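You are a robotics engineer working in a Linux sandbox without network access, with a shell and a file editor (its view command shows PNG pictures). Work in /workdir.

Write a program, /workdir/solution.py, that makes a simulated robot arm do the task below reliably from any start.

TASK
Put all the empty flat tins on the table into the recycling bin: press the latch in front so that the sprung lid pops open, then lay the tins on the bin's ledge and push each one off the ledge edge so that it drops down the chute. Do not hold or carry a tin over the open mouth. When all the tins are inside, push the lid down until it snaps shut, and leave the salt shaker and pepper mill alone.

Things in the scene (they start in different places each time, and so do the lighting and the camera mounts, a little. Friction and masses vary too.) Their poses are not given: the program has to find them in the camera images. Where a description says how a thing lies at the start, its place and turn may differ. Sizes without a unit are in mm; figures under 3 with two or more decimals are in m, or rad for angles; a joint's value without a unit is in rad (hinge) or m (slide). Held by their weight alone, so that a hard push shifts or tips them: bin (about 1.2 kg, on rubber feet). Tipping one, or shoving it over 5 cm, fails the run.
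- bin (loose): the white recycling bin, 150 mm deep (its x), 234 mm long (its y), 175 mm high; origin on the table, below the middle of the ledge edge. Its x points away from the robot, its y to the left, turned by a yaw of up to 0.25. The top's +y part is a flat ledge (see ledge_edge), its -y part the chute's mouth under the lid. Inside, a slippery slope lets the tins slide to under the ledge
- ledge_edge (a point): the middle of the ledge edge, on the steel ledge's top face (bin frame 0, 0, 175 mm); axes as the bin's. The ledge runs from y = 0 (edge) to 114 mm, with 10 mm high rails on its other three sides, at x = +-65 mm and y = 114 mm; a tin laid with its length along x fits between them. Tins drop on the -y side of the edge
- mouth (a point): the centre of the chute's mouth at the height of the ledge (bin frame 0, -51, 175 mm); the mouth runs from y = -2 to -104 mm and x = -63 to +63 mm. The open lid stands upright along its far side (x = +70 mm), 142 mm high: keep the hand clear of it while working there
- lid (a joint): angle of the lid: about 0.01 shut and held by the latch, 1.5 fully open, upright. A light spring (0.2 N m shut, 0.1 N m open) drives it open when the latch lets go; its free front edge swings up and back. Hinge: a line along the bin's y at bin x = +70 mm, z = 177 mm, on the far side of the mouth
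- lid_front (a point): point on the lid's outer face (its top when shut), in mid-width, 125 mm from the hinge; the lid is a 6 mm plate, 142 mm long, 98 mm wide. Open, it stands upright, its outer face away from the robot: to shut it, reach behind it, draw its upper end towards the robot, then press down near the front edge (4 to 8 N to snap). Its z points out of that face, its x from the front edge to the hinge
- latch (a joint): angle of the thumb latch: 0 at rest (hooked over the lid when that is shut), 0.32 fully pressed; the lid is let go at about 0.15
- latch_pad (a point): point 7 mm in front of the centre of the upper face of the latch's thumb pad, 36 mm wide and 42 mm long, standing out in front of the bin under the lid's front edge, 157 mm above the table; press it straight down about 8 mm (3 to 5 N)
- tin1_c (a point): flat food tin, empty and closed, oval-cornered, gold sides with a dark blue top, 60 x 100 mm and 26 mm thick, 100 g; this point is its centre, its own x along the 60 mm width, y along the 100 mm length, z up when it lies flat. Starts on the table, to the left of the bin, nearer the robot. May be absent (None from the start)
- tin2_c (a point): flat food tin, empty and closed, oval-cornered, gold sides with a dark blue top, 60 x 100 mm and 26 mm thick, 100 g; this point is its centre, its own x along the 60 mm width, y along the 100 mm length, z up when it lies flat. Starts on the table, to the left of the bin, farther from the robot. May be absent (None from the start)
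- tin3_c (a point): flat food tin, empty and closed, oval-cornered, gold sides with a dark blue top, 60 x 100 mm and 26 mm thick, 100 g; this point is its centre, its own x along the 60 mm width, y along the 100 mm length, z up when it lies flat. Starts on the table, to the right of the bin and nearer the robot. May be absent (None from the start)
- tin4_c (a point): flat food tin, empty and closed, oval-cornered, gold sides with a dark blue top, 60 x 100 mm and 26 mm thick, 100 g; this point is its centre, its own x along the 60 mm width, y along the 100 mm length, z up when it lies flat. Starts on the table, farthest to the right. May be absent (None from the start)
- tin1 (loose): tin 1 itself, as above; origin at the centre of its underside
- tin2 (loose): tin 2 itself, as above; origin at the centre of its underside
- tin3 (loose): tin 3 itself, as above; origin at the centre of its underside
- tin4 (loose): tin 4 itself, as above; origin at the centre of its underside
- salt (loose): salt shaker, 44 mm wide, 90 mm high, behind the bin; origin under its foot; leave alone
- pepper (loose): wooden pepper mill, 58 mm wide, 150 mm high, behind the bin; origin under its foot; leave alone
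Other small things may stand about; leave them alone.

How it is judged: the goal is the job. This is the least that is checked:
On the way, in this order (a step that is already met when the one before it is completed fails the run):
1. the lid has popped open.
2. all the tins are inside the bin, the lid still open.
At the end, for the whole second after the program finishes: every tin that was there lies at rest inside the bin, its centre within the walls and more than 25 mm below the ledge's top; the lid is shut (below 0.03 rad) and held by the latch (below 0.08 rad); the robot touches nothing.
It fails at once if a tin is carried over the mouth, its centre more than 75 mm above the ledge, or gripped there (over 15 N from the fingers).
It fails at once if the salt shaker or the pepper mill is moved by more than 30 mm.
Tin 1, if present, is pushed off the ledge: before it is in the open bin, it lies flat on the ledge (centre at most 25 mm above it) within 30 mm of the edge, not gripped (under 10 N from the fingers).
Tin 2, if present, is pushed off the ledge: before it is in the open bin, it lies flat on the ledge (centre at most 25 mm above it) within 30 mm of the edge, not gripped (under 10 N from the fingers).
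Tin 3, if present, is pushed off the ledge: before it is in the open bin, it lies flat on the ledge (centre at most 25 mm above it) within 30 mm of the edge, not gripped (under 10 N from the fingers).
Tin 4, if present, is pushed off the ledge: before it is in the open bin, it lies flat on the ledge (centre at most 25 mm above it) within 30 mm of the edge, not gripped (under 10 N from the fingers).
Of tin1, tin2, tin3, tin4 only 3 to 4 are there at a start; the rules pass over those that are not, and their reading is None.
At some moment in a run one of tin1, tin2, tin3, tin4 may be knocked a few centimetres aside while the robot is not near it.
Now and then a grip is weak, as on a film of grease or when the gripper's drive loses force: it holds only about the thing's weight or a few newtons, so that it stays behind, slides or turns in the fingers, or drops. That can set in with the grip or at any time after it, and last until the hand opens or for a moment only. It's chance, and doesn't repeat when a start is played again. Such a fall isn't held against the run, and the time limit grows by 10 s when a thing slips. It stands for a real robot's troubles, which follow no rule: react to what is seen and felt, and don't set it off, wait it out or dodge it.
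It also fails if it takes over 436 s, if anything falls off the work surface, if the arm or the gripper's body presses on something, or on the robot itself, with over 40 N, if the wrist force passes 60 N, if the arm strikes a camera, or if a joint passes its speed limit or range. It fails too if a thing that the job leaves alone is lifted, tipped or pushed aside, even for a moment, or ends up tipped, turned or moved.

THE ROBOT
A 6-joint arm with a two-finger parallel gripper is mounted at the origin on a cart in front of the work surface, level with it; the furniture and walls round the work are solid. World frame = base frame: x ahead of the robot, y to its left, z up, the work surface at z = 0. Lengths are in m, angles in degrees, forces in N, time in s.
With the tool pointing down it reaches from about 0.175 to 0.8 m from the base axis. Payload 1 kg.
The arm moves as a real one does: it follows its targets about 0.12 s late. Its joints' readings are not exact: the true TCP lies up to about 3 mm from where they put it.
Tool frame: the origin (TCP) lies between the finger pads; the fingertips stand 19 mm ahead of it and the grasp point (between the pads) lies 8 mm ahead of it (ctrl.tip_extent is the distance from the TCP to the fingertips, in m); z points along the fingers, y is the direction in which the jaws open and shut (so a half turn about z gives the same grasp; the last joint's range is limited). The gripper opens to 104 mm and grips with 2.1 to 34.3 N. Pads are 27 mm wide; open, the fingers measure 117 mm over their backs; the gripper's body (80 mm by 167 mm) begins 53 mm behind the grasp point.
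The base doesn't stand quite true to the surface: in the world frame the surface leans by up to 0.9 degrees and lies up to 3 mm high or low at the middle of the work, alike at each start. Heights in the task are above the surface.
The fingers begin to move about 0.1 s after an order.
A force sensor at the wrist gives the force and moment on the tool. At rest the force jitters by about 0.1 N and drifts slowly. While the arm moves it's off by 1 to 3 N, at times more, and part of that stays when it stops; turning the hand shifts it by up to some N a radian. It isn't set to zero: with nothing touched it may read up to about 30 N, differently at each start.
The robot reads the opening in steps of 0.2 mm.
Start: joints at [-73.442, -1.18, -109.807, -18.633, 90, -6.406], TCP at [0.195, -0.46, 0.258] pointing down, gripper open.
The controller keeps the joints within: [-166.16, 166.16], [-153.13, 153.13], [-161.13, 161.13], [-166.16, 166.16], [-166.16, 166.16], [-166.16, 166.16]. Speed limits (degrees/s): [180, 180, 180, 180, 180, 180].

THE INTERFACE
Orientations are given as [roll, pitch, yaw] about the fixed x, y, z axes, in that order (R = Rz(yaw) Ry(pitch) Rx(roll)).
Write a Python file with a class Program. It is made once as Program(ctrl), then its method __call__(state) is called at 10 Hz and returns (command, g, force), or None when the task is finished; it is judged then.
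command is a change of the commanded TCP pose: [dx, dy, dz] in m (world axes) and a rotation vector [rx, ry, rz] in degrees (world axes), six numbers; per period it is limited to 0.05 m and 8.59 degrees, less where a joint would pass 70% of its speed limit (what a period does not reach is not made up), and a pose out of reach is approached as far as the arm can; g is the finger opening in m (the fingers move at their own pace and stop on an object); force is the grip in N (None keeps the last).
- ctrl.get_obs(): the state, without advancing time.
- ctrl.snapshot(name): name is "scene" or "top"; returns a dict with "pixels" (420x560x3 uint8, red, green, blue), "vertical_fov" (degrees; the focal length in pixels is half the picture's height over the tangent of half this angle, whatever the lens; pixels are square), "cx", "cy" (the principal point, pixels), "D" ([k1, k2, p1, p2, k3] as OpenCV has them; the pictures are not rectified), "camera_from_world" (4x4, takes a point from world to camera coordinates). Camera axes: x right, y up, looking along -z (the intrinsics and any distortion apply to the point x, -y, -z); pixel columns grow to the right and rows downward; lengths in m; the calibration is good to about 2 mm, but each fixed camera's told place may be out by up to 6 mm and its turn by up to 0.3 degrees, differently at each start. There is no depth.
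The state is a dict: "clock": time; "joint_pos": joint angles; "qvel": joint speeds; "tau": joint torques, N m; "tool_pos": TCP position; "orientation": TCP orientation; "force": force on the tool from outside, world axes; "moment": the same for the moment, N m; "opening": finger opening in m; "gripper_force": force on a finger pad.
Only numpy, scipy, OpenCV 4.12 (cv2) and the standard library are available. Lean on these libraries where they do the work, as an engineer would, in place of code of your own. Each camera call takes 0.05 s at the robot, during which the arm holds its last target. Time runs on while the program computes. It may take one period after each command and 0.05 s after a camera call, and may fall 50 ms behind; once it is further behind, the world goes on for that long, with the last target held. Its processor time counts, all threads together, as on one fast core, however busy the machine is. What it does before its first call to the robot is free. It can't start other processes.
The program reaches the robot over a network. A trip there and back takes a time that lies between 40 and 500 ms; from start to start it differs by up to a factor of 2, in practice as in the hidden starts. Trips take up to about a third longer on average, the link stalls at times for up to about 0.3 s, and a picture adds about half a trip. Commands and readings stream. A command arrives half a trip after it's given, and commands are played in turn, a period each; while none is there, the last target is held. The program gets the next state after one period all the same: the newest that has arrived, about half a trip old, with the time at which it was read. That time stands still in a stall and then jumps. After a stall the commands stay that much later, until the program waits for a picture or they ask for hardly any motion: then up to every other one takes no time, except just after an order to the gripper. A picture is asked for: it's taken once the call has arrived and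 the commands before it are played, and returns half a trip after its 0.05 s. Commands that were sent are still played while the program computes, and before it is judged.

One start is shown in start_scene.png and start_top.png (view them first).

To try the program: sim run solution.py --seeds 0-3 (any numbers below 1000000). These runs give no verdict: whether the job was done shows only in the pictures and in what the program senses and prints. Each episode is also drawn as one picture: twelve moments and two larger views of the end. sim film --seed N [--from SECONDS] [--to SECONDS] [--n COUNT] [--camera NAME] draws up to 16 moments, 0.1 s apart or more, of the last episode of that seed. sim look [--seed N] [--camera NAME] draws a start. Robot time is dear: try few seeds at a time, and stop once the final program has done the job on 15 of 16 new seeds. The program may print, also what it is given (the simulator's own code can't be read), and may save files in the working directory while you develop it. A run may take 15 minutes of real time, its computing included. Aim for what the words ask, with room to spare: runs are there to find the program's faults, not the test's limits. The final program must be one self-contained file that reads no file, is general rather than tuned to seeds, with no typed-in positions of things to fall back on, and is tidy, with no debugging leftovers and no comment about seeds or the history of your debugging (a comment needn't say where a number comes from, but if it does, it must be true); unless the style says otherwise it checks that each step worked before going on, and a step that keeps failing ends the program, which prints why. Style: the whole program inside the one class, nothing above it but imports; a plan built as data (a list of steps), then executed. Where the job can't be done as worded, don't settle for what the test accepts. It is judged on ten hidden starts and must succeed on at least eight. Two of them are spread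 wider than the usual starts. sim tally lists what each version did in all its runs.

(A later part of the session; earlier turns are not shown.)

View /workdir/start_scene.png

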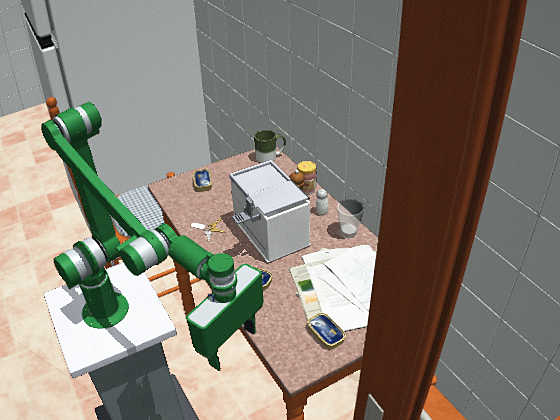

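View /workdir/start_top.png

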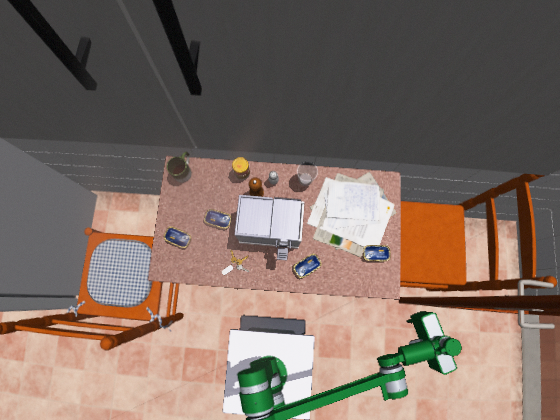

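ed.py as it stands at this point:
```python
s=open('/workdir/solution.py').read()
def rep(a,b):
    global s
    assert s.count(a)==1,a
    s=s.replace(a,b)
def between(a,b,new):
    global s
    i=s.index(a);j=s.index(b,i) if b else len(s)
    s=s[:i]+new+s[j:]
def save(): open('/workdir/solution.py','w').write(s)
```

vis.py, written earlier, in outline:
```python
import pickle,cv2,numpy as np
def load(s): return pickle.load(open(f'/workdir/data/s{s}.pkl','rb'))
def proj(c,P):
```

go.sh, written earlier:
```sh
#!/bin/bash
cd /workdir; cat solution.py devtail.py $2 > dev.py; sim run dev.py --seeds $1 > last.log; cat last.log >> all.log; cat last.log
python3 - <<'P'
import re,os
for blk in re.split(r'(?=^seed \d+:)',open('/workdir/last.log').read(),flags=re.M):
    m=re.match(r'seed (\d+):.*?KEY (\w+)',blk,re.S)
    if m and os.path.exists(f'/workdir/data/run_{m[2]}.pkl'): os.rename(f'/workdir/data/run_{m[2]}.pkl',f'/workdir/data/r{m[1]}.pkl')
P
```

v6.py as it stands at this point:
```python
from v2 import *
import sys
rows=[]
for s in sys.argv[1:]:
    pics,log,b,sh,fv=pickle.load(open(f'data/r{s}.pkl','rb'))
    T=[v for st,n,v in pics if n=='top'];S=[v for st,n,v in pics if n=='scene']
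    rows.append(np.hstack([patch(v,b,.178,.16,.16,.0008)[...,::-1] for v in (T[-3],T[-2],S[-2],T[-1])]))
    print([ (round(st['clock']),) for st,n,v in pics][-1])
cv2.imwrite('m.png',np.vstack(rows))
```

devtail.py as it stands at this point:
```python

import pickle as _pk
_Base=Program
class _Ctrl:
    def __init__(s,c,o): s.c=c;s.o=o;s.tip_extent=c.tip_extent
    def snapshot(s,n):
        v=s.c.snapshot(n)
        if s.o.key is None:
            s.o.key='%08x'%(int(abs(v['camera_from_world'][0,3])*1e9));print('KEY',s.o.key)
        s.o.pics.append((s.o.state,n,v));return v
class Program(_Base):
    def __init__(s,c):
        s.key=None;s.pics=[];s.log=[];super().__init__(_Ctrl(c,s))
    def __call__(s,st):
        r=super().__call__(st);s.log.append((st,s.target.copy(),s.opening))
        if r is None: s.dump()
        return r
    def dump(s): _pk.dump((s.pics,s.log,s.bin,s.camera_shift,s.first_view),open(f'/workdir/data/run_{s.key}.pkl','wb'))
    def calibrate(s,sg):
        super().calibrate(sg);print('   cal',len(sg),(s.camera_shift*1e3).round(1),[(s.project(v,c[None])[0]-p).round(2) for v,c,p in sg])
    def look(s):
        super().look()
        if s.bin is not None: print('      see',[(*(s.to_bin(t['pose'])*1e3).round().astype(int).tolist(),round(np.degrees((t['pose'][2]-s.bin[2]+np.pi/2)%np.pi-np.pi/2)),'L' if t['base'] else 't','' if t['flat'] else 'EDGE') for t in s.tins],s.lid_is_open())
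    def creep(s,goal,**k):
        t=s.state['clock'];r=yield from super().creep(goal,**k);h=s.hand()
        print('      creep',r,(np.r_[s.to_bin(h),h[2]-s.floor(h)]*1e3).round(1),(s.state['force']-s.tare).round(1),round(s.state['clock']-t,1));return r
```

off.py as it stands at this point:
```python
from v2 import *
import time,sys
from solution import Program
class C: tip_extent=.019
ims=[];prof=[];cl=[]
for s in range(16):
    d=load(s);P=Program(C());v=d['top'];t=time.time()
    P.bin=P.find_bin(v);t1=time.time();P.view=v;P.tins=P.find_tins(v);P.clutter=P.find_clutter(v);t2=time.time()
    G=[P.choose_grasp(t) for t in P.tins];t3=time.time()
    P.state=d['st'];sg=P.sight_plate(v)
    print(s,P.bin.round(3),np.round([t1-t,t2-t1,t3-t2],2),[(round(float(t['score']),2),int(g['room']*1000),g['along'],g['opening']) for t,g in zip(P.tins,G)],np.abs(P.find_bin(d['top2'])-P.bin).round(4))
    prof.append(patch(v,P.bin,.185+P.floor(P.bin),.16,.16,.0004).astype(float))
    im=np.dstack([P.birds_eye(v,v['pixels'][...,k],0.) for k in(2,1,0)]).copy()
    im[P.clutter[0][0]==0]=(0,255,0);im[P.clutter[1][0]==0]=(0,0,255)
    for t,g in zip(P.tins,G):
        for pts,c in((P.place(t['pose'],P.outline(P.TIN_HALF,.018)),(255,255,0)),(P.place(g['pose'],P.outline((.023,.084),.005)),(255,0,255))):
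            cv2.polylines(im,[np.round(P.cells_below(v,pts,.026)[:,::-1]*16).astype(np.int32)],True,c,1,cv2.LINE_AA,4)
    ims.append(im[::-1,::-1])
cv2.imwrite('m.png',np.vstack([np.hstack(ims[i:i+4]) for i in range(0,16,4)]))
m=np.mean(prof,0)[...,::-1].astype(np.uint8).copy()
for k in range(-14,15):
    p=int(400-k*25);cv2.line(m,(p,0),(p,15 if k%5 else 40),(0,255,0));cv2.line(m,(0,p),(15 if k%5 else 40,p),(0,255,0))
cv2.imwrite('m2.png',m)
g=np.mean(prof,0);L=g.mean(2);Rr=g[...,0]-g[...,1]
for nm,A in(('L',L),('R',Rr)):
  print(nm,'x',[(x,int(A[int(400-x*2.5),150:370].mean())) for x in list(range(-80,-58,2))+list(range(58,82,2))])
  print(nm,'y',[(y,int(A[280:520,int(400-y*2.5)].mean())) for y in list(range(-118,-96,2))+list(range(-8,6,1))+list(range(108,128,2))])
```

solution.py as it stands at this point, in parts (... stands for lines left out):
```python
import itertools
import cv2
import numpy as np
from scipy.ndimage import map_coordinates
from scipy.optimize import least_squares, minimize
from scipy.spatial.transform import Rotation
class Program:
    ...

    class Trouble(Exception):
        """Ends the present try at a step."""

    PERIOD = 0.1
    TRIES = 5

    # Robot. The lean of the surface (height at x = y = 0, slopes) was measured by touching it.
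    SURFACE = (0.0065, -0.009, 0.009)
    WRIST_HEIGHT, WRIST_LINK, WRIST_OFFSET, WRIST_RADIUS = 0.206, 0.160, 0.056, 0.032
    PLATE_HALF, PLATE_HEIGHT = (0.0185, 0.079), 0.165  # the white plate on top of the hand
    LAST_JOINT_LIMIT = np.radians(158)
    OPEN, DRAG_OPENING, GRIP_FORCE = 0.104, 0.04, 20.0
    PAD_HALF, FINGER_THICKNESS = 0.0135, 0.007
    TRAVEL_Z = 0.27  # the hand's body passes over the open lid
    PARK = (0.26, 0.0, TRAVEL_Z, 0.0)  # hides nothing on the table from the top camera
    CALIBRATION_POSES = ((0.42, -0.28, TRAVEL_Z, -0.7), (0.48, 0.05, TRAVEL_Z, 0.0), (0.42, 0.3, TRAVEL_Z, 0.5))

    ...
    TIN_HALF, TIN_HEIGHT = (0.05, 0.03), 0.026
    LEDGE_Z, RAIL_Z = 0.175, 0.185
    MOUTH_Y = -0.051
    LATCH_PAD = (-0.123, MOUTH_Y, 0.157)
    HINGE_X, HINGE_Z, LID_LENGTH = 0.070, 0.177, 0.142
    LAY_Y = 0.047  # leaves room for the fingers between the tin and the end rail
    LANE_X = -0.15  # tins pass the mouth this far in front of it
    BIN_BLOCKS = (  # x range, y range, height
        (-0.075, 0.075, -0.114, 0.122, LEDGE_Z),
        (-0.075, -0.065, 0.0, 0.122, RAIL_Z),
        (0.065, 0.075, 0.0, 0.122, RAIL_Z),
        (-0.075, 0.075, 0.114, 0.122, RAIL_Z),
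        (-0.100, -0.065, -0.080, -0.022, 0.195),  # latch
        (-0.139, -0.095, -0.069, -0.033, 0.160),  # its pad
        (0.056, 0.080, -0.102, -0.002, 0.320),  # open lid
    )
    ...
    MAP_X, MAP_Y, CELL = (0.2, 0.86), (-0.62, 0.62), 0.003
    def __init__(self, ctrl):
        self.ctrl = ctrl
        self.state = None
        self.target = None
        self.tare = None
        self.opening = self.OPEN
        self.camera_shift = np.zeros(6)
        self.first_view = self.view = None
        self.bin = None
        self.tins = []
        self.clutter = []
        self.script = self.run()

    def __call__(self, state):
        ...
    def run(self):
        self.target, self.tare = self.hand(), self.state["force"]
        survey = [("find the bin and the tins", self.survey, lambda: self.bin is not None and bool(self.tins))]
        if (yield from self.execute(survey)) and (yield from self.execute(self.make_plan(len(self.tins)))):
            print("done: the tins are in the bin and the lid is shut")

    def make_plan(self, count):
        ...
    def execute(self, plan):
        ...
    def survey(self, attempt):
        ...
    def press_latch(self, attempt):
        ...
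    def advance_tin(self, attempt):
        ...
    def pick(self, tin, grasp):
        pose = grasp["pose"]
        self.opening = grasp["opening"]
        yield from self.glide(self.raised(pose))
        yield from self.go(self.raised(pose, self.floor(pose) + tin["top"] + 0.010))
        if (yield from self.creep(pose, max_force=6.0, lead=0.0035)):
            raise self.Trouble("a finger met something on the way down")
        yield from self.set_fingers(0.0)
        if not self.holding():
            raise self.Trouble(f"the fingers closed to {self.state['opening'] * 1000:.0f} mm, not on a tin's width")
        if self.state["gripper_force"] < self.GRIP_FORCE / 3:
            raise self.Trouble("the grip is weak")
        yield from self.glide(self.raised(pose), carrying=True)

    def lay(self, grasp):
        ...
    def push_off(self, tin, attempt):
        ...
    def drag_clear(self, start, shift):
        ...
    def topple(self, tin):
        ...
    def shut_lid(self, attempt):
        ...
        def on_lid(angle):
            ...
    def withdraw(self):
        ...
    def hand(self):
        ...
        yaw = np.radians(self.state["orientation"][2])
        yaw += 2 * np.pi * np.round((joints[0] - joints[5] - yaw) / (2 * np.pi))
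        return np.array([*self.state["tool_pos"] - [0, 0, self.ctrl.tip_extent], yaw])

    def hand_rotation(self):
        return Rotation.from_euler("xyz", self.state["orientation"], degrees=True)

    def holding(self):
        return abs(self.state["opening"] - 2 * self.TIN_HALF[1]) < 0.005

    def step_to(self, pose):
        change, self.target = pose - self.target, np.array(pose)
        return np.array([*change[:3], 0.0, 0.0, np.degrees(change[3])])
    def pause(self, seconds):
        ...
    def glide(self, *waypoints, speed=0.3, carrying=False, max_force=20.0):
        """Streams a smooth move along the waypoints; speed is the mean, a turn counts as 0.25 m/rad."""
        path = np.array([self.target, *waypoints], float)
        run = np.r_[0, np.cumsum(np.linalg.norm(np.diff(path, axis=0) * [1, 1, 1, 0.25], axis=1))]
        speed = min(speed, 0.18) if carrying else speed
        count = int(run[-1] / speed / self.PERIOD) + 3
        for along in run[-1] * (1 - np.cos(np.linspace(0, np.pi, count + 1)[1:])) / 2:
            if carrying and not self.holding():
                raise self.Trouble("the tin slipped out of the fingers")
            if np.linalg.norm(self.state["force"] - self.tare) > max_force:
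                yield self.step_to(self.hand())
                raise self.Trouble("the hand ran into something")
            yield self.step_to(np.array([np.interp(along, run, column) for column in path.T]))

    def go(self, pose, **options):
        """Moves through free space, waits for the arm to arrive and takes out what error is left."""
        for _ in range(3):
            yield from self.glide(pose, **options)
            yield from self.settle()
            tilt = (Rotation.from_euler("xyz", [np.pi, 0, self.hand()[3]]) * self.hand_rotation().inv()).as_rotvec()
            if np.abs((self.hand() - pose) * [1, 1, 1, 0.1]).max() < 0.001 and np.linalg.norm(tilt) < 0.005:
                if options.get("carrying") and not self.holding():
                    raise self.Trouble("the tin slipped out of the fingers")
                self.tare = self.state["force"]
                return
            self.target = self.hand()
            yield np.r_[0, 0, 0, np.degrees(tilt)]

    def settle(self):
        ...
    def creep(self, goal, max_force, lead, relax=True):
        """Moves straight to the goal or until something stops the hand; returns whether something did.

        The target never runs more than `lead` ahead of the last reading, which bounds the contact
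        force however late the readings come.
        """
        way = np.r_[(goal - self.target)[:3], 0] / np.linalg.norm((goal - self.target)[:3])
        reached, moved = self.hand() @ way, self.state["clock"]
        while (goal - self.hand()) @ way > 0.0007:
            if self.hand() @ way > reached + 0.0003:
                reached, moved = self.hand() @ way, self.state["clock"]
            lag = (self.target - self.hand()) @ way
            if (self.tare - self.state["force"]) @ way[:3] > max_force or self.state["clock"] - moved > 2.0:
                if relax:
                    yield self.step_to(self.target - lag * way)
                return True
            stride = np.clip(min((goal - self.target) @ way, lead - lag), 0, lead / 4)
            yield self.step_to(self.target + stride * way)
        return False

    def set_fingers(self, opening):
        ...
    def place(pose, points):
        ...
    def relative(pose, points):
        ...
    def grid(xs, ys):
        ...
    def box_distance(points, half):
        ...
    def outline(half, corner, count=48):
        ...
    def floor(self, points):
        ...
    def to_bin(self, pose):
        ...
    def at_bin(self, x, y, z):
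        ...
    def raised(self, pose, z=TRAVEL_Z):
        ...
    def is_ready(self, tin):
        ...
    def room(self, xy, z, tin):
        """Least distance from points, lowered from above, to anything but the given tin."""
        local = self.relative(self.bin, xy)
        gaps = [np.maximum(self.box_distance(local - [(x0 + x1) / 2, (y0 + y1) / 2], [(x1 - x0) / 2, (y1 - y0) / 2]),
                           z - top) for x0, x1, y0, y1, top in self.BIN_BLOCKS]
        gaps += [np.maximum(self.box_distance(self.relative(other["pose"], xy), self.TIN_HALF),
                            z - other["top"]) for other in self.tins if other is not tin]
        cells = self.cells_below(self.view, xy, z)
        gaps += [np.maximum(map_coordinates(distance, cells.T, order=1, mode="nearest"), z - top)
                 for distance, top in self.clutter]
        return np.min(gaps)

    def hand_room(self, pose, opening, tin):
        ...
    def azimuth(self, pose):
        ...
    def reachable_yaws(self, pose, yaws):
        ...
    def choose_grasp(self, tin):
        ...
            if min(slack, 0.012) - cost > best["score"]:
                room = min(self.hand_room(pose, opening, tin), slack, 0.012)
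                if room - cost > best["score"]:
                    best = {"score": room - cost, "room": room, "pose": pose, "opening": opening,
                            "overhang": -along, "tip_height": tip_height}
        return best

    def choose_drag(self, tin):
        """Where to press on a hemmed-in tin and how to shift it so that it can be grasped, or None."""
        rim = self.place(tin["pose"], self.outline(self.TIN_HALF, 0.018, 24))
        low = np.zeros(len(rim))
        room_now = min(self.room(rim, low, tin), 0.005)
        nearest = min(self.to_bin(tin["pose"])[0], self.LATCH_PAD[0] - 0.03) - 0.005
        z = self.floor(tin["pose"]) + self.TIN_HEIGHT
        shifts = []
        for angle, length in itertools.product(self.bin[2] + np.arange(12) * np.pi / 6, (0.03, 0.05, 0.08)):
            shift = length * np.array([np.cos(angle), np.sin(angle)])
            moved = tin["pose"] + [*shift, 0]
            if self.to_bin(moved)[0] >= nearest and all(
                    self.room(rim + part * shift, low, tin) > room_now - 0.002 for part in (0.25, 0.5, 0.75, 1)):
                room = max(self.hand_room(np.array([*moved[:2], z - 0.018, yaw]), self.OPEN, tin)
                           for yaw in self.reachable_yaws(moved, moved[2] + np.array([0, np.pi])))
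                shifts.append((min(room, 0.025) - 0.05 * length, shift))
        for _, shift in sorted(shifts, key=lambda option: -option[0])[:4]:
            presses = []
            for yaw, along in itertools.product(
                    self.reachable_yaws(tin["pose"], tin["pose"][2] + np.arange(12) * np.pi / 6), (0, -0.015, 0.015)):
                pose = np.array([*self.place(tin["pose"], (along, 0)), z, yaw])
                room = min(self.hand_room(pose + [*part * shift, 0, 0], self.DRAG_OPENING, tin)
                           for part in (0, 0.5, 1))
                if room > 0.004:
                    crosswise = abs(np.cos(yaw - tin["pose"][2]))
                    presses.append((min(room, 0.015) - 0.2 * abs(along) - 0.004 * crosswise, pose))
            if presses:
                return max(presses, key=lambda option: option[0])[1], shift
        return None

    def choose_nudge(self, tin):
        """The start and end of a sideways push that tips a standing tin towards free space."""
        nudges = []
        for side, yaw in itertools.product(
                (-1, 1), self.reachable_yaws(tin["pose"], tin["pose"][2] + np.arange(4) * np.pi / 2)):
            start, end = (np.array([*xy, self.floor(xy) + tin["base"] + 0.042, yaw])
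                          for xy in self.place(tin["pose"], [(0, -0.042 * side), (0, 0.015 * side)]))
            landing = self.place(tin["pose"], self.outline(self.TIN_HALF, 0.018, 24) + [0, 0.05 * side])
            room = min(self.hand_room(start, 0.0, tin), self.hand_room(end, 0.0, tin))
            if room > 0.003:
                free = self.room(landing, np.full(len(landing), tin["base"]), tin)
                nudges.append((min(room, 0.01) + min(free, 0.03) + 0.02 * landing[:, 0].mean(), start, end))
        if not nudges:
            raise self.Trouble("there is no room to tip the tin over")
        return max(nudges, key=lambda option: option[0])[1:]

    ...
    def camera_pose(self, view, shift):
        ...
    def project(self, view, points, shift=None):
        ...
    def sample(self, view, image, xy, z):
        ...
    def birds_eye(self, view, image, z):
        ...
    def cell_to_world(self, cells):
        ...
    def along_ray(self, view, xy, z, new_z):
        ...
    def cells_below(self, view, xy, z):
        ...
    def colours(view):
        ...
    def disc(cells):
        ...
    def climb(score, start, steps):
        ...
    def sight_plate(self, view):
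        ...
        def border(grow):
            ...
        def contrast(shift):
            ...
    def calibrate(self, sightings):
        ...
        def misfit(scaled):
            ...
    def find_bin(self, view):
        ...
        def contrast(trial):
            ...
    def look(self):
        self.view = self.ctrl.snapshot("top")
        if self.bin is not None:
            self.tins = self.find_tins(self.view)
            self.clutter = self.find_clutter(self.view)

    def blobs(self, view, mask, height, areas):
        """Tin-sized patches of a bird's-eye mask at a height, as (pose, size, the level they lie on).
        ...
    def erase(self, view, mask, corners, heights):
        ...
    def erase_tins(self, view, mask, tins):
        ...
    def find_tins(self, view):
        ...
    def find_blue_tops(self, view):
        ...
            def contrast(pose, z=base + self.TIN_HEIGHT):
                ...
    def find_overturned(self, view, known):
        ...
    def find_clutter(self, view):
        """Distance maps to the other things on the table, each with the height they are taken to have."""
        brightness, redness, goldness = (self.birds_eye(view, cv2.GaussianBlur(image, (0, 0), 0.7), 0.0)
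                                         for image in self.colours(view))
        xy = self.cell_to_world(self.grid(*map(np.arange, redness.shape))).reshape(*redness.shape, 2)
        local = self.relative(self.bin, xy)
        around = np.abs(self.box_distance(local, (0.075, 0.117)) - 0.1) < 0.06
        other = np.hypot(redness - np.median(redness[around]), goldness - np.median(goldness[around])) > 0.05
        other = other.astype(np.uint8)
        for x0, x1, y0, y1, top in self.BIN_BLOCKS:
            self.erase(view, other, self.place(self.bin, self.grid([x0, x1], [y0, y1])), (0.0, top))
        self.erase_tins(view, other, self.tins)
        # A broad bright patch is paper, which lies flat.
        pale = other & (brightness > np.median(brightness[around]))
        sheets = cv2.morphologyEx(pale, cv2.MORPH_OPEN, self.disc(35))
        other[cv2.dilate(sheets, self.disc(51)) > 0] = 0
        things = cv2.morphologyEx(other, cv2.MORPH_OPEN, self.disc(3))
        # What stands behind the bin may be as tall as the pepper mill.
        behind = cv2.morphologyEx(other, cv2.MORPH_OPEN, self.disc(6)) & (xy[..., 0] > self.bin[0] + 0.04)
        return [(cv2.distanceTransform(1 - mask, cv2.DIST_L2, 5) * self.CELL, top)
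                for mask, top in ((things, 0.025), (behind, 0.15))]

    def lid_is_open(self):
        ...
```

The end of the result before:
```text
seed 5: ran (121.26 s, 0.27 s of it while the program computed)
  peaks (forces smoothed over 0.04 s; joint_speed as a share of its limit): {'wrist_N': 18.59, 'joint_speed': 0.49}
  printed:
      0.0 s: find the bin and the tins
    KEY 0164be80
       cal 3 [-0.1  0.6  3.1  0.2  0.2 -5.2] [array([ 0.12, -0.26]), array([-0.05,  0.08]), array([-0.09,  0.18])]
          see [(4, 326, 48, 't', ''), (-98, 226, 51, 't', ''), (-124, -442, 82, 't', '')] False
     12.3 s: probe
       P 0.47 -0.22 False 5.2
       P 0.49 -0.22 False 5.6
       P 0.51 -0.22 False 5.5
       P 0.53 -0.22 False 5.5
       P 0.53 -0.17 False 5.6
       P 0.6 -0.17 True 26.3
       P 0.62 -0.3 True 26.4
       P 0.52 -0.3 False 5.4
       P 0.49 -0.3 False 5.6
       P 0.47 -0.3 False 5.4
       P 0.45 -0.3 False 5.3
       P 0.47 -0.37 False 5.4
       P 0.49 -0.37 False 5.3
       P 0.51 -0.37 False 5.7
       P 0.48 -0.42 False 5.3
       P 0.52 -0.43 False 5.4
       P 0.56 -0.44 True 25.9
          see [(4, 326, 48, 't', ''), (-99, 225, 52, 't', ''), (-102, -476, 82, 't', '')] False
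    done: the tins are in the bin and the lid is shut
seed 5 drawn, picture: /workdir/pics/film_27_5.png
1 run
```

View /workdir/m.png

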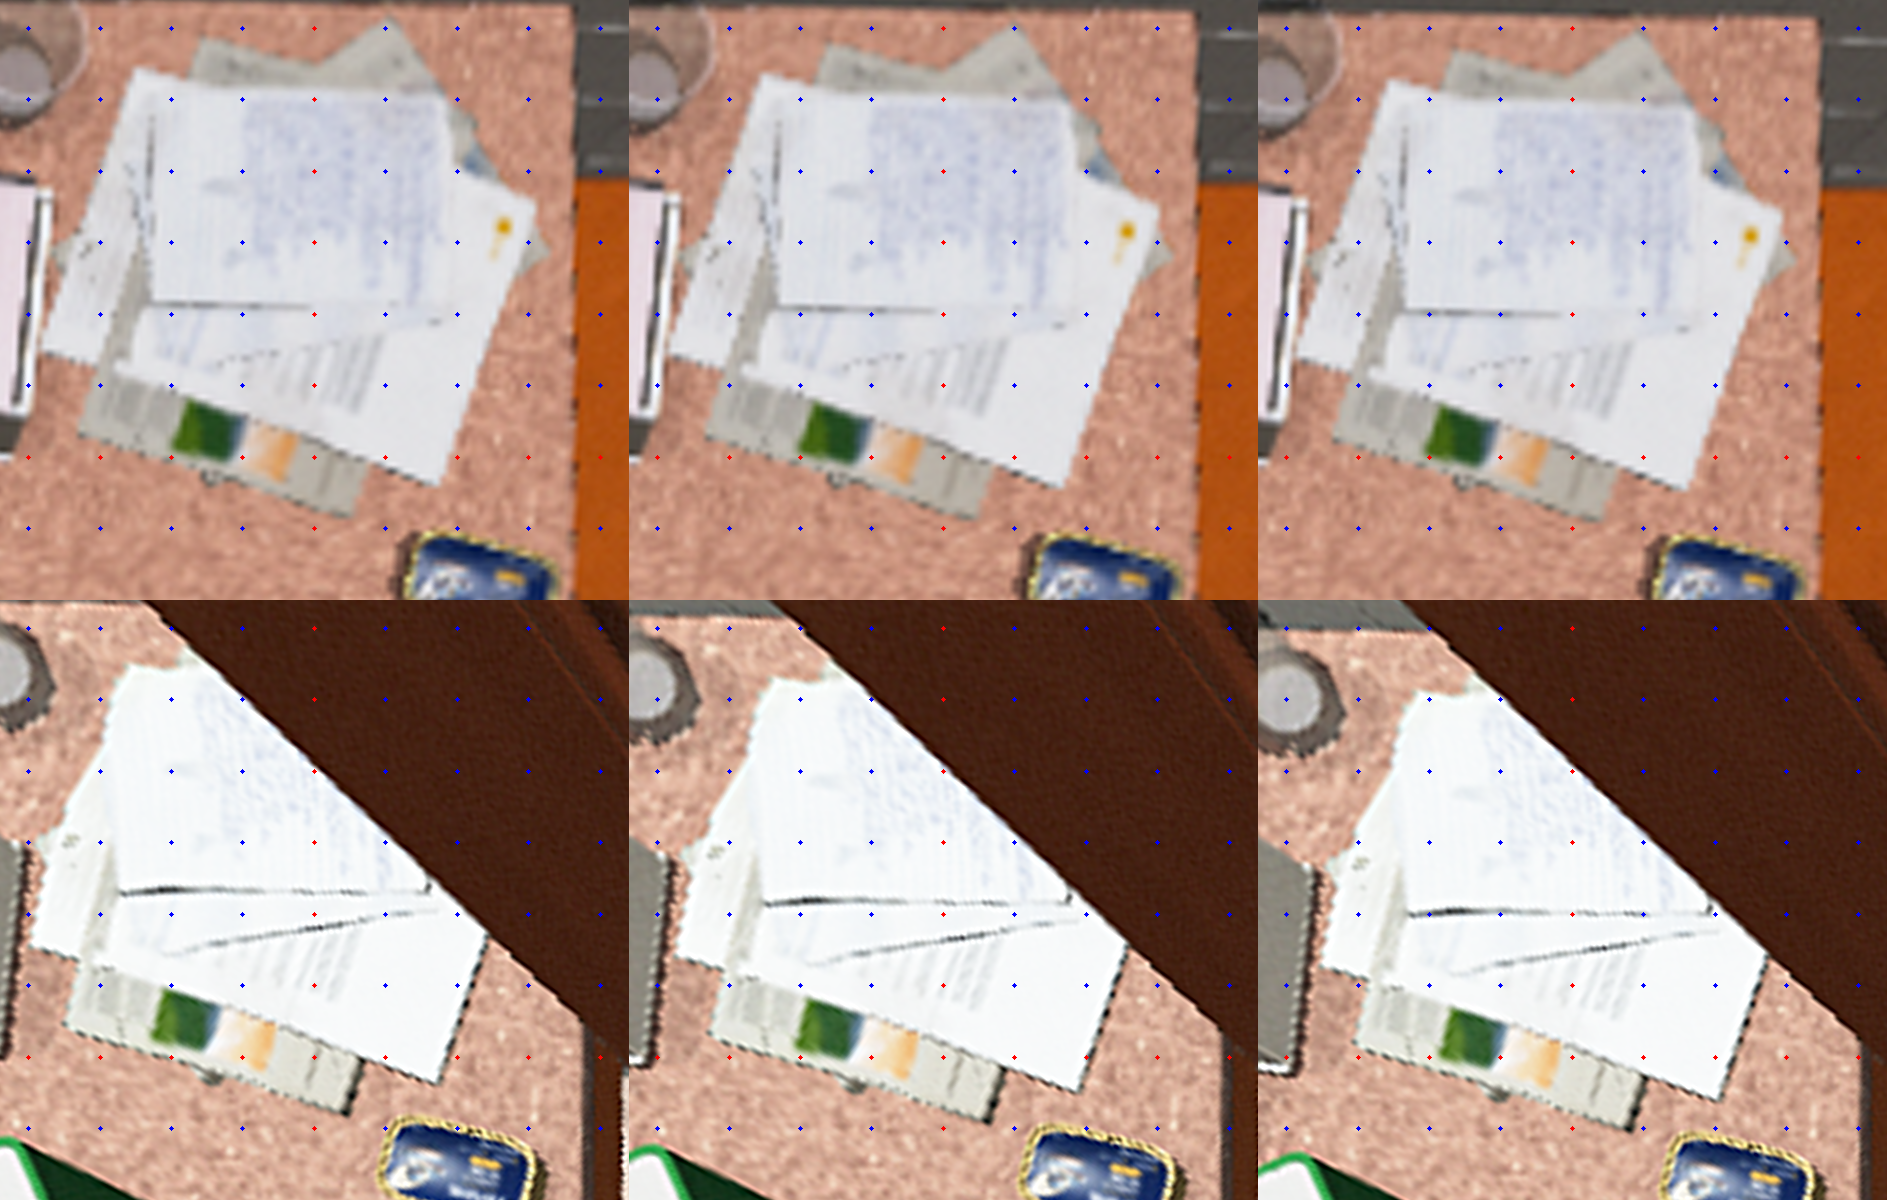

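```bash
cd /workdir; python3 - <<'E'
from ed import *
import ed
rep("        self.tare = None\n","        self.untouched = None  # the state when the hand last rested in free space\n")
rep('''self.target, self.tare = self.hand(), self.state["force"]''','''self.target, self.untouched = self.hand(), self.state''')
rep('''np.linalg.norm(self.state["force"] - self.tare) > max_force''','''np.linalg.norm(self.felt()) > max_force''')
rep('''self.tare = self.state["force"]''','''self.untouched = self.state''')
rep('''(self.tare - self.state["force"]) @ way[:3]''','''-self.felt() @ way[:3]''')
rep('''    def holding(self):''','''    def felt(self, quantity="force"):
        return self.state[quantity] - self.untouched[quantity]

    def touching_side(self):
        """+1 or -1: whether the finger that bears on something is left or right of the hand's yaw."""
        fingertip_moment = self.felt("moment") + np.cross([0, 0, self.SENSOR_HEIGHT], self.felt())
        return np.copysign(1, fingertip_moment[:2] @ [np.cos(self.target[3]), np.sin(self.target[3])])

    def holding(self):''')
rep("    LAST_JOINT_LIMIT =","    SENSOR_HEIGHT = 0.19\n    LAST_JOINT_LIMIT =")
rep("    # Robot. The lean of the surface (height at x = y = 0, slopes) was measured by touching it.\n    SURFACE = (0.0065, -0.009, 0.009)\n",
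"    # The surface's height at the base and its two slopes, measured by touching it.\n    SURFACE = (0.0065, -0.009, 0.009)\n\n    # Robot; heights are above the fingertips.\n")
rep('''            raise self.Trouble("a finger met something on the way down")''','''            beside = self.place(np.r_[tin["pose"][:2], pose[3]], (0, 0.066 * self.touching_side()))
            self.snags.append({"tin": tin["pose"], "pose": np.r_[beside, pose[3]], "top": tin["top"]})
            raise self.Trouble("a finger met something on the way down")''')
rep("        self.clutter = []\n","        self.clutter = []\n        self.snags = []  # unseen obstacles that a finger met beside a tin\n")
rep('''            self.clutter = self.find_clutter(self.view)
''','''            self.clutter = self.find_clutter(self.view)
            self.snags = [snag for snag in self.snags if any(
                np.linalg.norm(tin["pose"][:2] - snag["tin"][:2]) < 0.006 for tin in self.tins)]
''')
rep('''        cells = self.cells_below(self.view, xy, z)
''','''        gaps += [np.maximum(self.box_distance(self.relative(snag["pose"], xy), (0.12, 0.03)), z - snag["top"])
                 for snag in self.snags]
        cells = self.cells_below(self.view, xy, z)
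''')
rep('''        nearest = min(self.to_bin(tin["pose"])[0], self.LATCH_PAD[0] - 0.03) - 0.005
''','')
rep("if self.to_bin(moved)[0] >= nearest and all(","if self.stays_inward(tin, shift) and all(")
rep("for angle, length in itertools.product(self.bin[2] + np.arange(12) * np.pi / 6, (0.03, 0.05, 0.08)):","for angle, length in itertools.product(np.arange(12) * np.pi / 6, (0.03, 0.05, 0.08)):")
rep('''    def choose_drag''','''    def stays_inward(self, tin, shift):
        """Whether a shift keeps a tin near the bin, or at least takes it no nearer the table's edges."""
        now = tin["pose"][:2] - self.bin[:2]
        x, y = now + shift
        return min(now[0], -0.2) - 0.003 < x < max(now[0], 0.05) + 0.003 and abs(y) < max(abs(now[1]), 0.26) + 0.003

    def choose_drag''')
rep('''nudges.append((min(room, 0.01) + min(free, 0.03) + 0.02 * landing[:, 0].mean(), start, end))''','''inward = self.stays_inward(tin, landing.mean(0) - tin["pose"][:2])
                nudges.append((min(room, 0.01) + min(free, 0.03) + 0.02 * inward, start, end))''')
rep("        # A broad bright patch is paper, which lies flat.\n","        # A broad bright patch is a pile of paper: low, and only a sheet thick at its margins.\n")
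rep("things = cv2.morphologyEx(other, cv2.MORPH_OPEN, self.disc(3))","things = cv2.morphologyEx(other, cv2.MORPH_OPEN, self.disc(3)) | cv2.erode(sheets, self.disc(21))")
rep("(things, 0.025)","(things, 0.027)")
ed.save()
E
sed -i "s/(s.state\['force'\]-s.tare)/s.felt()/" devtail.py
sed -i "s/P.bin=P.find_bin(v);/P.first_view=v;P.bin=P.find_bin(v);/; s/(round(float(t\['score'\]),2),int(g\['room'\]\*1000),g\['along'\],g\['opening'\])/(int(g['room']*1000),g['overhang'],g['opening'],(lambda d:None if d is None else d[1].round(3).tolist())(P.choose_drag(t)) if g['room']<.005 else '')/" off.py; python3 off.py | head -16
python3 - <<'E'
import pickle,numpy as np
from solution import Program
class C: tip_extent=.019
for s,t0,t1 in((8,116,119.2),(11,120,123.5)):
  pics,log,b,sh,fv=pickle.load(open(f'data/r{s}.pkl','rb'))
  L=[(st,t) for st,t,o in log if t0+.3<st['clock']<t1];P=Program(C());P.untouched=L[0][0]
  for st,t in L:
    P.state=st;P.target=t
    if P.felt()[2]>4: print(P.felt().round(1),P.touching_side(),(P.felt("moment") + np.cross([0, 0, .19], P.felt())).round(2))
E
```

View /workdir/m.png

```text
0 [ 0.606  0.085 -0.251] [0.19 0.24 0.01] [(12, 0, 0.104, ''), (12, 0, 0.104, ''), (12, 0, 0.104, '')] [0.0001 0.     0.0009]
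1 [0.59  0.034 0.221] [0.11 0.14 0.07] [(2, -0.009, 0.104, [-0.08, 0.0]), (12, 0, 0.104, ''), (12, 0, 0.104, '')] [0.     0.0001 0.0002]
2 [ 0.577  0.015 -0.204] [0.1  0.15 0.07] [(12, 0, 0.104, ''), (12, 0, 0.104, ''), (12, 0, 0.104, ''), (6, -0.018, 0.104, '')] [0.     0.     0.0002]
3 [0.554 0.099 0.038] [0.15 0.22 0.06] [(10, 0.018, 0.104, ''), (12, 0, 0.104, ''), (12, 0, 0.104, ''), (12, 0, 0.104, '')] [0.0001 0.     0.0002]
4 [ 0.546  0.129 -0.217] [0.14 0.2  0.11] [(0, -0.009, 0.104, [-0.03, 0.0]), (12, 0, 0.104, ''), (12, 0, 0.104, ''), (12, 0, 0.104, '')] [0.0001 0.     0.0003]
5 [ 0.583  0.014 -0.114] [0.16 0.21 0.01] [(12, 0, 0.104, ''), (12, 0, 0.104, ''), (12, 0, 0.104, '')] [0.     0.     0.0005]
6 [ 0.558  0.095 -0.062] [0.15 0.16 0.01] [(12, 0, 0.104, ''), (12, 0, 0.104, ''), (12, 0, 0.104, '')] [0.     0.     0.0002]
7 [ 0.586  0.178 -0.136] [0.1  0.2  0.02] [(12, 0.018, 0.104, ''), (12, 0, 0.104, ''), (12, 0, 0.104, '')] [0. 0. 0.]
8 [0.576 0.135 0.143] [0.09 0.2  0.01] [(12, 0, 0.104, ''), (12, 0, 0.104, ''), (12, 0, 0.104, '')] [0.0001 0.     0.0005]
9 [0.63  0.063 0.139] [0.15 0.21 0.06] [(-2, 0.018, 0.104, [-0.025, 0.043]), (12, 0, 0.104, ''), (12, 0, 0.104, ''), (12, 0, 0.104, '')] [0.0001 0.     0.0005]
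10 [ 0.618  0.023 -0.175] [0.17 0.2  0.01] [(12, 0, 0.104, ''), (12, 0, 0.104, ''), (12, 0, 0.104, ''), (12, 0, 0.104, '')] [0. 0. 0.]
11 [ 0.59   0.015 -0.237] [0.14 0.21 0.01] [(12, 0, 0.104, ''), (12, 0, 0.104, ''), (12, 0, 0.104, '')] [0.0001 0.     0.0024]
12 [ 0.619  0.097 -0.167] [0.14 0.23 0.02] [(12, 0, 0.104, ''), (12, 0, 0.104, ''), (12, 0, 0.104, ''), (12, 0, 0.104, '')] [0.     0.     0.0008]
13 [ 0.568  0.025 -0.121] [0.15 0.19 0.05] [(11, 0, 0.104, ''), (12, -0.018, 0.104, ''), (12, 0, 0.104, ''), (12, 0, 0.104, '')] [0.     0.     0.0001]
14 [0.623 0.14  0.182] [0.14 0.22 0.01] [(12, 0, 0.104, ''), (12, 0, 0.104, ''), (12, 0, 0.104, ''), (12, 0, 0.104, '')] [0.0003 0.     0.0026]
15 [ 0.573  0.027 -0.226] [0.16 0.2  0.09] [(7, 0.018, 0.104, ''), (12, 0, 0.104, ''), (12, 0, 0.104, '')] [0.0001 0.     0.0011]
[-8.3  4.3 10.7] 1.0 [ 0.36 -0.44  0.48]
[-9.9  5.3 13.4] 1.0 [ 0.46 -0.49  0.6 ]
[-12.2   6.3  15.8] 1.0 [ 0.56 -0.66  0.73]
[-12.8   6.6  16.3] 1.0 [ 0.56 -0.7   0.76]
[-10.4   5.3  14.1] 1.0 [ 0.56 -0.56  0.63]
[-4.6  1.4  5.9] 1.0 [ 0.31 -0.28  0.24]
[-6.6  2.9  8.8] 1.0 [ 0.39 -0.37  0.37]
[-9.   4.4 12.1] 1.0 [ 0.48 -0.45  0.54]
[-10.8   4.8  14.1] 1.0 [ 0.65 -0.57  0.65]
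[-12.4   5.9  16. ] 1.0 [ 0.68 -0.62  0.75]
[-13.2   6.4  16.4] 1.0 [ 0.64 -0.74  0.77]
[-6.4  3.   9.1] 1.0 [ 0.39 -0.4   0.37]
```

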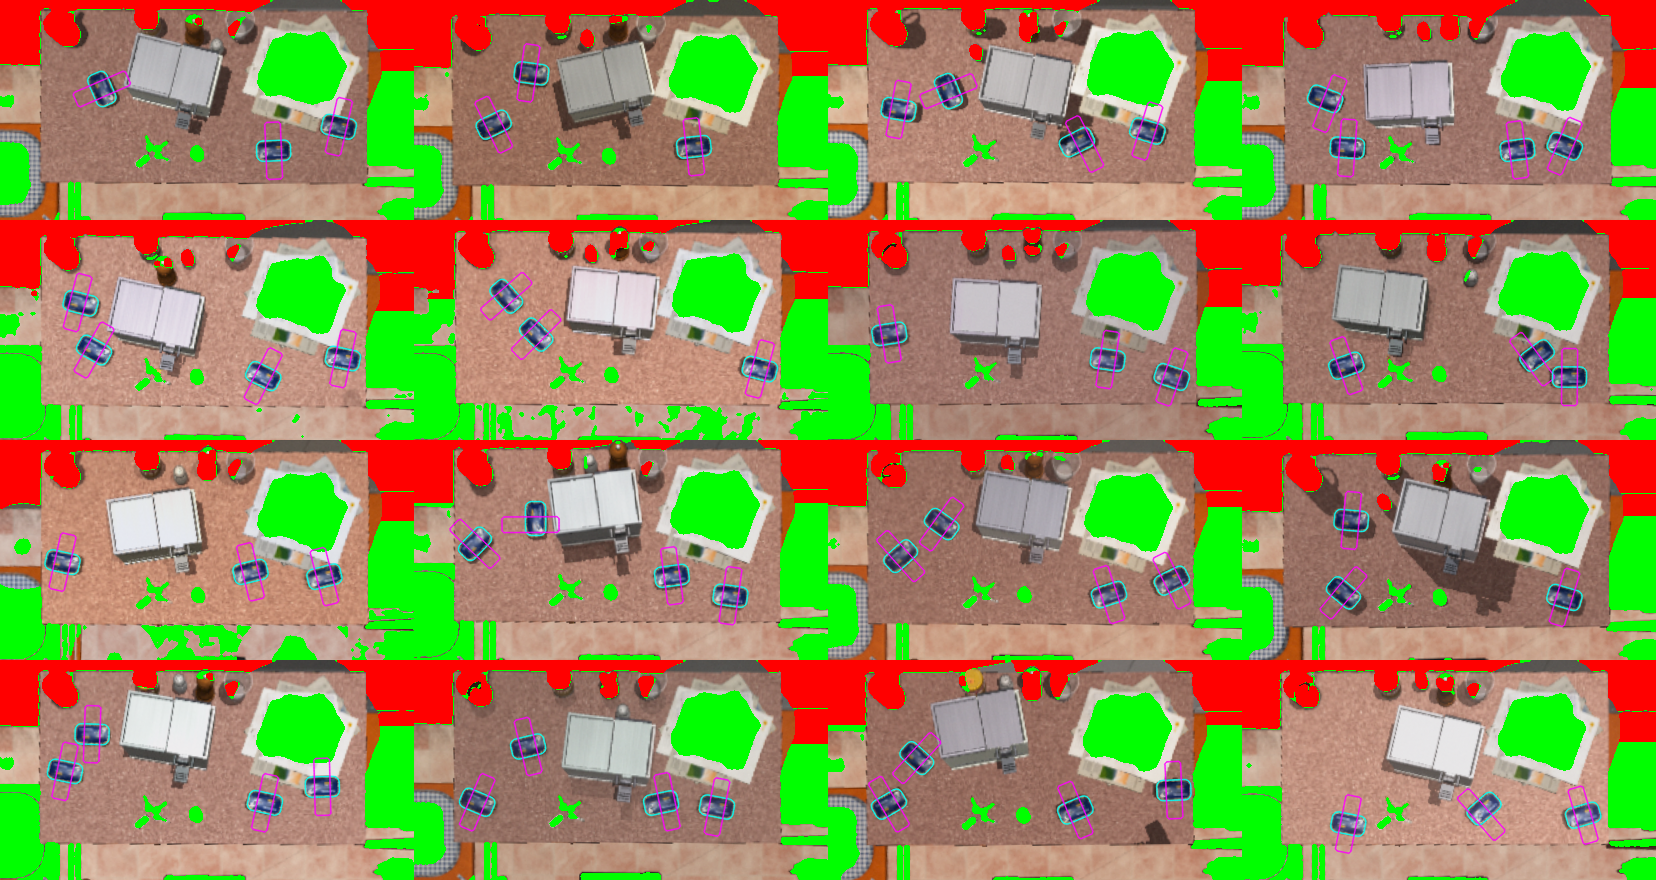

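```bash
cd /workdir; sed -i 's/    TRIES = 5/    TRIES = 6/' solution.py; cat > mc.py <<'E'
from vis import *
from solution import Program
import collections
class C: tip_extent=.019
rng=np.random.default_rng(0);cnt=collections.Counter()
for s in range(16):
    v=load(s)['top'];P=Program(C());P.first_view=P.view=v;P.bin=P.find_bin(v);T=P.find_tins(v);P.tins=T;P.clutter=P.find_clutter(v)
    for k in range(25):
        t=dict(T[rng.integers(len(T))]);a=rng.uniform(0,6.28);t['pose']=t['pose']+[*(rng.uniform(.04,.11)*np.array([np.cos(a),np.sin(a)])),rng.normal()*.4]
        P.tins=[t];rim=P.place(t['pose'],P.outline(P.TIN_HALF,.018))
        if P.room(rim,np.zeros(len(rim)),t)<=0.0005 or abs(t['pose'][1])>.46 or t['pose'][0]<.335: continue
        for n in range(4):
            g=P.choose_grasp(t);d=P.choose_drag(t) if g['room']<.005 else None
            if d is None: break
            t['pose']=t['pose']+[*d[1],0]
        r=(n,'ok' if g['room']>=.005 else 'tight' if g['room']>=0 else 'FAIL');cnt[r]+=1
        if r[1]!='ok' or n>1: print(s,r,t['pose'].round(3),P.to_bin(t['pose']).round(3),round(g['room'],3))
print(cnt)
E
python3 mc.py & ./go.sh 8,11 t_drop.py | grep -v "creep False"; wait
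```

```text
4 (2, 'ok') [0.512 0.364 1.694] [-0.084  0.223] 0.012
5 (2, 'ok') [0.614 0.247 0.186] [0.005 0.235] 0.012
13 (3, 'ok') [0.601 0.249 2.185] [0.006 0.226] 0.012
Counter({(0, 'ok'): 285, (1, 'ok'): 13, (2, 'ok'): 2, (3, 'ok'): 1})
seed 8: ran (211.91 s, 1.46 s of it while the program computed)
  peaks (forces smoothed over 0.04 s; joint_speed as a share of its limit): {'wrist_N': 20.29, 'joint_speed': 0.46}
  printed:
      0.0 s: find the bin and the tins
    KEY 0310b4f1
       cal 3 [ 0.1  1.9 -1.5 -0.7 -0.1 -4.2] [array([-0.02, -0.21]), array([-0.12,  0.13]), array([0.1 , 0.09])]
          see [(-45, 300, 69, 't', ''), (-152, -243, -85, 't', ''), (-197, -457, -84, 't', '')] False
     12.3 s: open the lid
          creep True [-122.3  -51.1  150.1] [-4.1  0.1  6.8] 5.1
          see [(-45, 300, 69, 't', ''), (-152, -243, -85, 't', ''), (-179, -384, -83, 't', '')] True
     23.4 s: lay tin 1 of 3 on the ledge
       TEST drop (0, 75, 0.16)
          see [(-152, -244, -85, 't', ''), (-179, -384, -83, 't', ''), (-21, 160, -8, 't', 'EDGE')] True
     48.4 s: lay tin 1 of 3 on the ledge (try 2)
          creep True [  1.1  47.1 183.7] [-1.4 -1.1  5.8] 4.0
          see [(1, 47, 0, 'L', ''), (-152, -244, -85, 't', ''), (-21, 160, -8, 't', 'EDGE')] True
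     73.3 s: push tin 1 of 3 off the ledge
          see [(-152, -243, -85, 't', ''), (-21, 160, -8, 't', 'EDGE')] True
     88.1 s: lay tin 2 of 3 on the ledge
       TEST drop (0, 60, 0.085)
          see [(-133, -430, -57, 't', ''), (-19, 160, -8, 't', 'EDGE')] True
    112.9 s: lay tin 2 of 3 on the ledge (try 2)
          creep True [-132.7 -429.9   26. ] [-6.9  3.3  8.8] 2.2
             a finger met something on the way down
          see [(-133, -430, -57, 't', ''), (-21, 160, -8, 't', 'EDGE')] True
    122.4 s: lay tin 2 of 3 on the ledge (try 3)
             no room to grasp the tin: dragging it clear
          creep True [-132.5 -430.2   49. ] [-3.2  2.1  5.1] 2.0
          see [(-148, -419, -62, 't', ''), (-19, 160, -8, 't', 'EDGE')] True
    136.3 s: lay tin 2 of 3 on the ledge (try 4)
          creep True [-146.9 -419.6   25.1] [-7.5  3.4  9.7] 2.2
             a finger met something on the way down
          see [(-148, -419, -62, 't', ''), (-21, 160, -8, 't', 'EDGE')] True
    145.8 s: lay tin 2 of 3 on the ledge (try 5)
             no room to grasp the tin: dragging it clear
          creep True [-147.  -419.5   25.8] [-1.2  1.1  5.4] 2.0
          see [(-225, -407, -60, 't', ''), (-21, 160, -8, 't', 'EDGE')] True
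    164.0 s: lay tin 2 of 3 on the ledge (try 6)
          creep True [  0.9  47.1 183.4] [-1.  -0.1  5.3] 4.2
          see [(1, 47, 0, 'L', ''), (-21, 160, -8, 't', 'EDGE')] True
    189.1 s: push tin 2 of 3 off the ledge
          see [(-21, 160, -8, 't', 'EDGE')] True
    202.6 s: lay tin 3 of 3 on the ledge
             a tin stands on its side: tipping it over
             there is no room to tip the tin over
          see [(-21, 160, -8, 't', 'EDGE')] True
    203.6 s: lay tin 3 of 3 on the ledge (try 2)
             a tin stands on its side: tipping it over
             there is no room to tip the tin over
          see [(-21, 160, -8, 't', 'EDGE')] True
    204.5 s: lay tin 3 of 3 on the ledge (try 3)
             a tin stands on its side: tipping it over
             there is no room to tip the tin over
          see [(-21, 160, -8, 't', 'EDGE')] True
    205.4 s: lay tin 3 of 3 on the ledge (try 4)
             a tin stands on its side: tipping it over
             there is no room to tip the tin over
          see [(-21, 160, -8, 't', 'EDGE')] True
    206.3 s: lay tin 3 of 3 on the ledge (try 5)
             a tin stands on its side: tipping it over
             there is no room to tip the tin over
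          see [(-18, 159, -8, 't', 'EDGE')] True
    207.2 s: lay tin 3 of 3 on the ledge (try 6)
             a tin stands on its side: tipping it over
             there is no room to tip the tin over
          see [(-19, 160, -8, 't', 'EDGE')] True
    208.1 s: lay tin 3 of 3 on the ledge (try 7)
             a tin stands on its side: tipping it over
             there is no room to tip the tin over
          see [(-21, 160, -8, 't', 'EDGE')] True
    209.0 s: lay tin 3 of 3 on the ledge (try 8)
             a tin stands on its side: tipping it over
             there is no room to tip the tin over
          see [(-19, 160, -8, 't', 'EDGE')] True
    giving up: could not lay tin 3 of 3 on the ledge in 8 tries
seed 11: ran (293.14 s, 1.55 s of it while the program computed)
  peaks (forces smoothed over 0.04 s; joint_speed as a share of its limit): {'wrist_N': 22.18, 'joint_speed': 0.5}
  printed:
      0.0 s: find the bin and the tins
    KEY 001ff7c2
       cal 3 [ 3.6  1.2  0.7 -0.6  2.7 -2.4] [array([ 0.05, -0.22]), array([-0.05,  0.23]), array([-0.01, -0.07])]
          see [(-42, 271, -81, 't', ''), (-255, 243, 64, 't', ''), (-115, -394, 87, 't', '')] False
     13.1 s: open the lid
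          creep True [-122.5  -51.   150.8] [-4.1  0.5  6.1] 5.0
          see [(-42, 271, -81, 't', ''), (-89, -381, 87, 't', ''), (-255, 242, 64, 't', '')] True
     23.8 s: lay tin 1 of 3 on the ledge
       TEST drop (0, 75, 0.16)
          see [(-42, 271, -81, 't', ''), (-65, -370, 86, 't', ''), (-273, 163, 21, 't', '')] True
     49.3 s: lay tin 1 of 3 on the ledge (try 2)
          creep True [  0.9  47.3 183.7] [-1.  -0.6  5.3] 4.5
          see [(-2, 46, 0, 'L', ''), (-65, -370, 86, 't', ''), (-274, 163, 21, 't', '')] True
     74.0 s: push tin 1 of 3 off the ledge
          see [(-65, -370, 86, 't', ''), (-274, 163, 21, 't', '')] True
     88.4 s: lay tin 2 of 3 on the ledge
       TEST drop (0, 60, 0.085)
          see [(-11, -336, -33, 't', ''), (-274, 163, 21, 't', '')] True
    116.6 s: lay tin 2 of 3 on the ledge (try 2)
          creep True [ -10.5 -335.8   25.9] [-9.2  4.9 11.6] 2.3
             a finger met something on the way down
          see [(-11, -336, -33, 't', ''), (-274, 163, 21, 't', '')] True
    126.4 s: lay tin 2 of 3 on the ledge (try 3)
             no room to grasp the tin: dragging it clear
          creep True [-273.   163.4   27.2] [-2.  -1.   5.3] 1.7
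          see [(-11, -335, -34, 't', ''), (-238, 197, 21, 't', '')] True
    142.1 s: lay tin 2 of 3 on the ledge (try 4)
          creep True [  1.   46.8 183.2] [-0.7  0.5  5.2] 4.7
          see [(1, 46, 0, 'L', ''), (-11, -335, -33, 't', '')] True
    165.7 s: push tin 2 of 3 off the ledge
          see [(-11, -335, -33, 't', '')] True
    180.0 s: lay tin 3 of 3 on the ledge
             no room to grasp the tin: dragging it clear
          creep True [ -10.4 -335.8   49.4] [-3.5  2.4  6.2] 2.2
          see [(-30, -333, -38, 't', '')] True
    194.3 s: lay tin 3 of 3 on the ledge (try 2)
          creep True [ -29.  -333.1   24.4] [-4.4  3.   8.2] 2.5
             a finger met something on the way down
          see [(-30, -333, -38, 't', '')] True
    204.1 s: lay tin 3 of 3 on the ledge (try 3)
             no room to grasp the tin: dragging it clear
          creep True [ -29.6 -332.9   25.8] [-1.1  0.9  4.3] 2.1
          see [(-106, -351, -37, 't', '')] True
    223.0 s: lay tin 3 of 3 on the ledge (try 4)
       TEST drop on ledge
          see [(-16, 61, 41, 'L', '')] True
    241.7 s: lay tin 3 of 3 on the ledge (try 5)
          creep True [  0.7  47.  189.1] [-0.9  0.1  4.4] 4.5
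          see [(1, 46, 0, 'L', '')] True
    261.6 s: push tin 3 of 3 off the ledge
          see [] True
    276.0 s: shut the lid
          creep True [-38.1 -50.2 181.6] [-11.3   3.3  11.9] 5.2
          see [] False
    done: the tins are in the bin and the lid is shut
seed 8 drawn, picture: /workdir/pics/film_29_8.png
seed 11 drawn, picture: /workdir/pics/film_29_11.png
2 run
```

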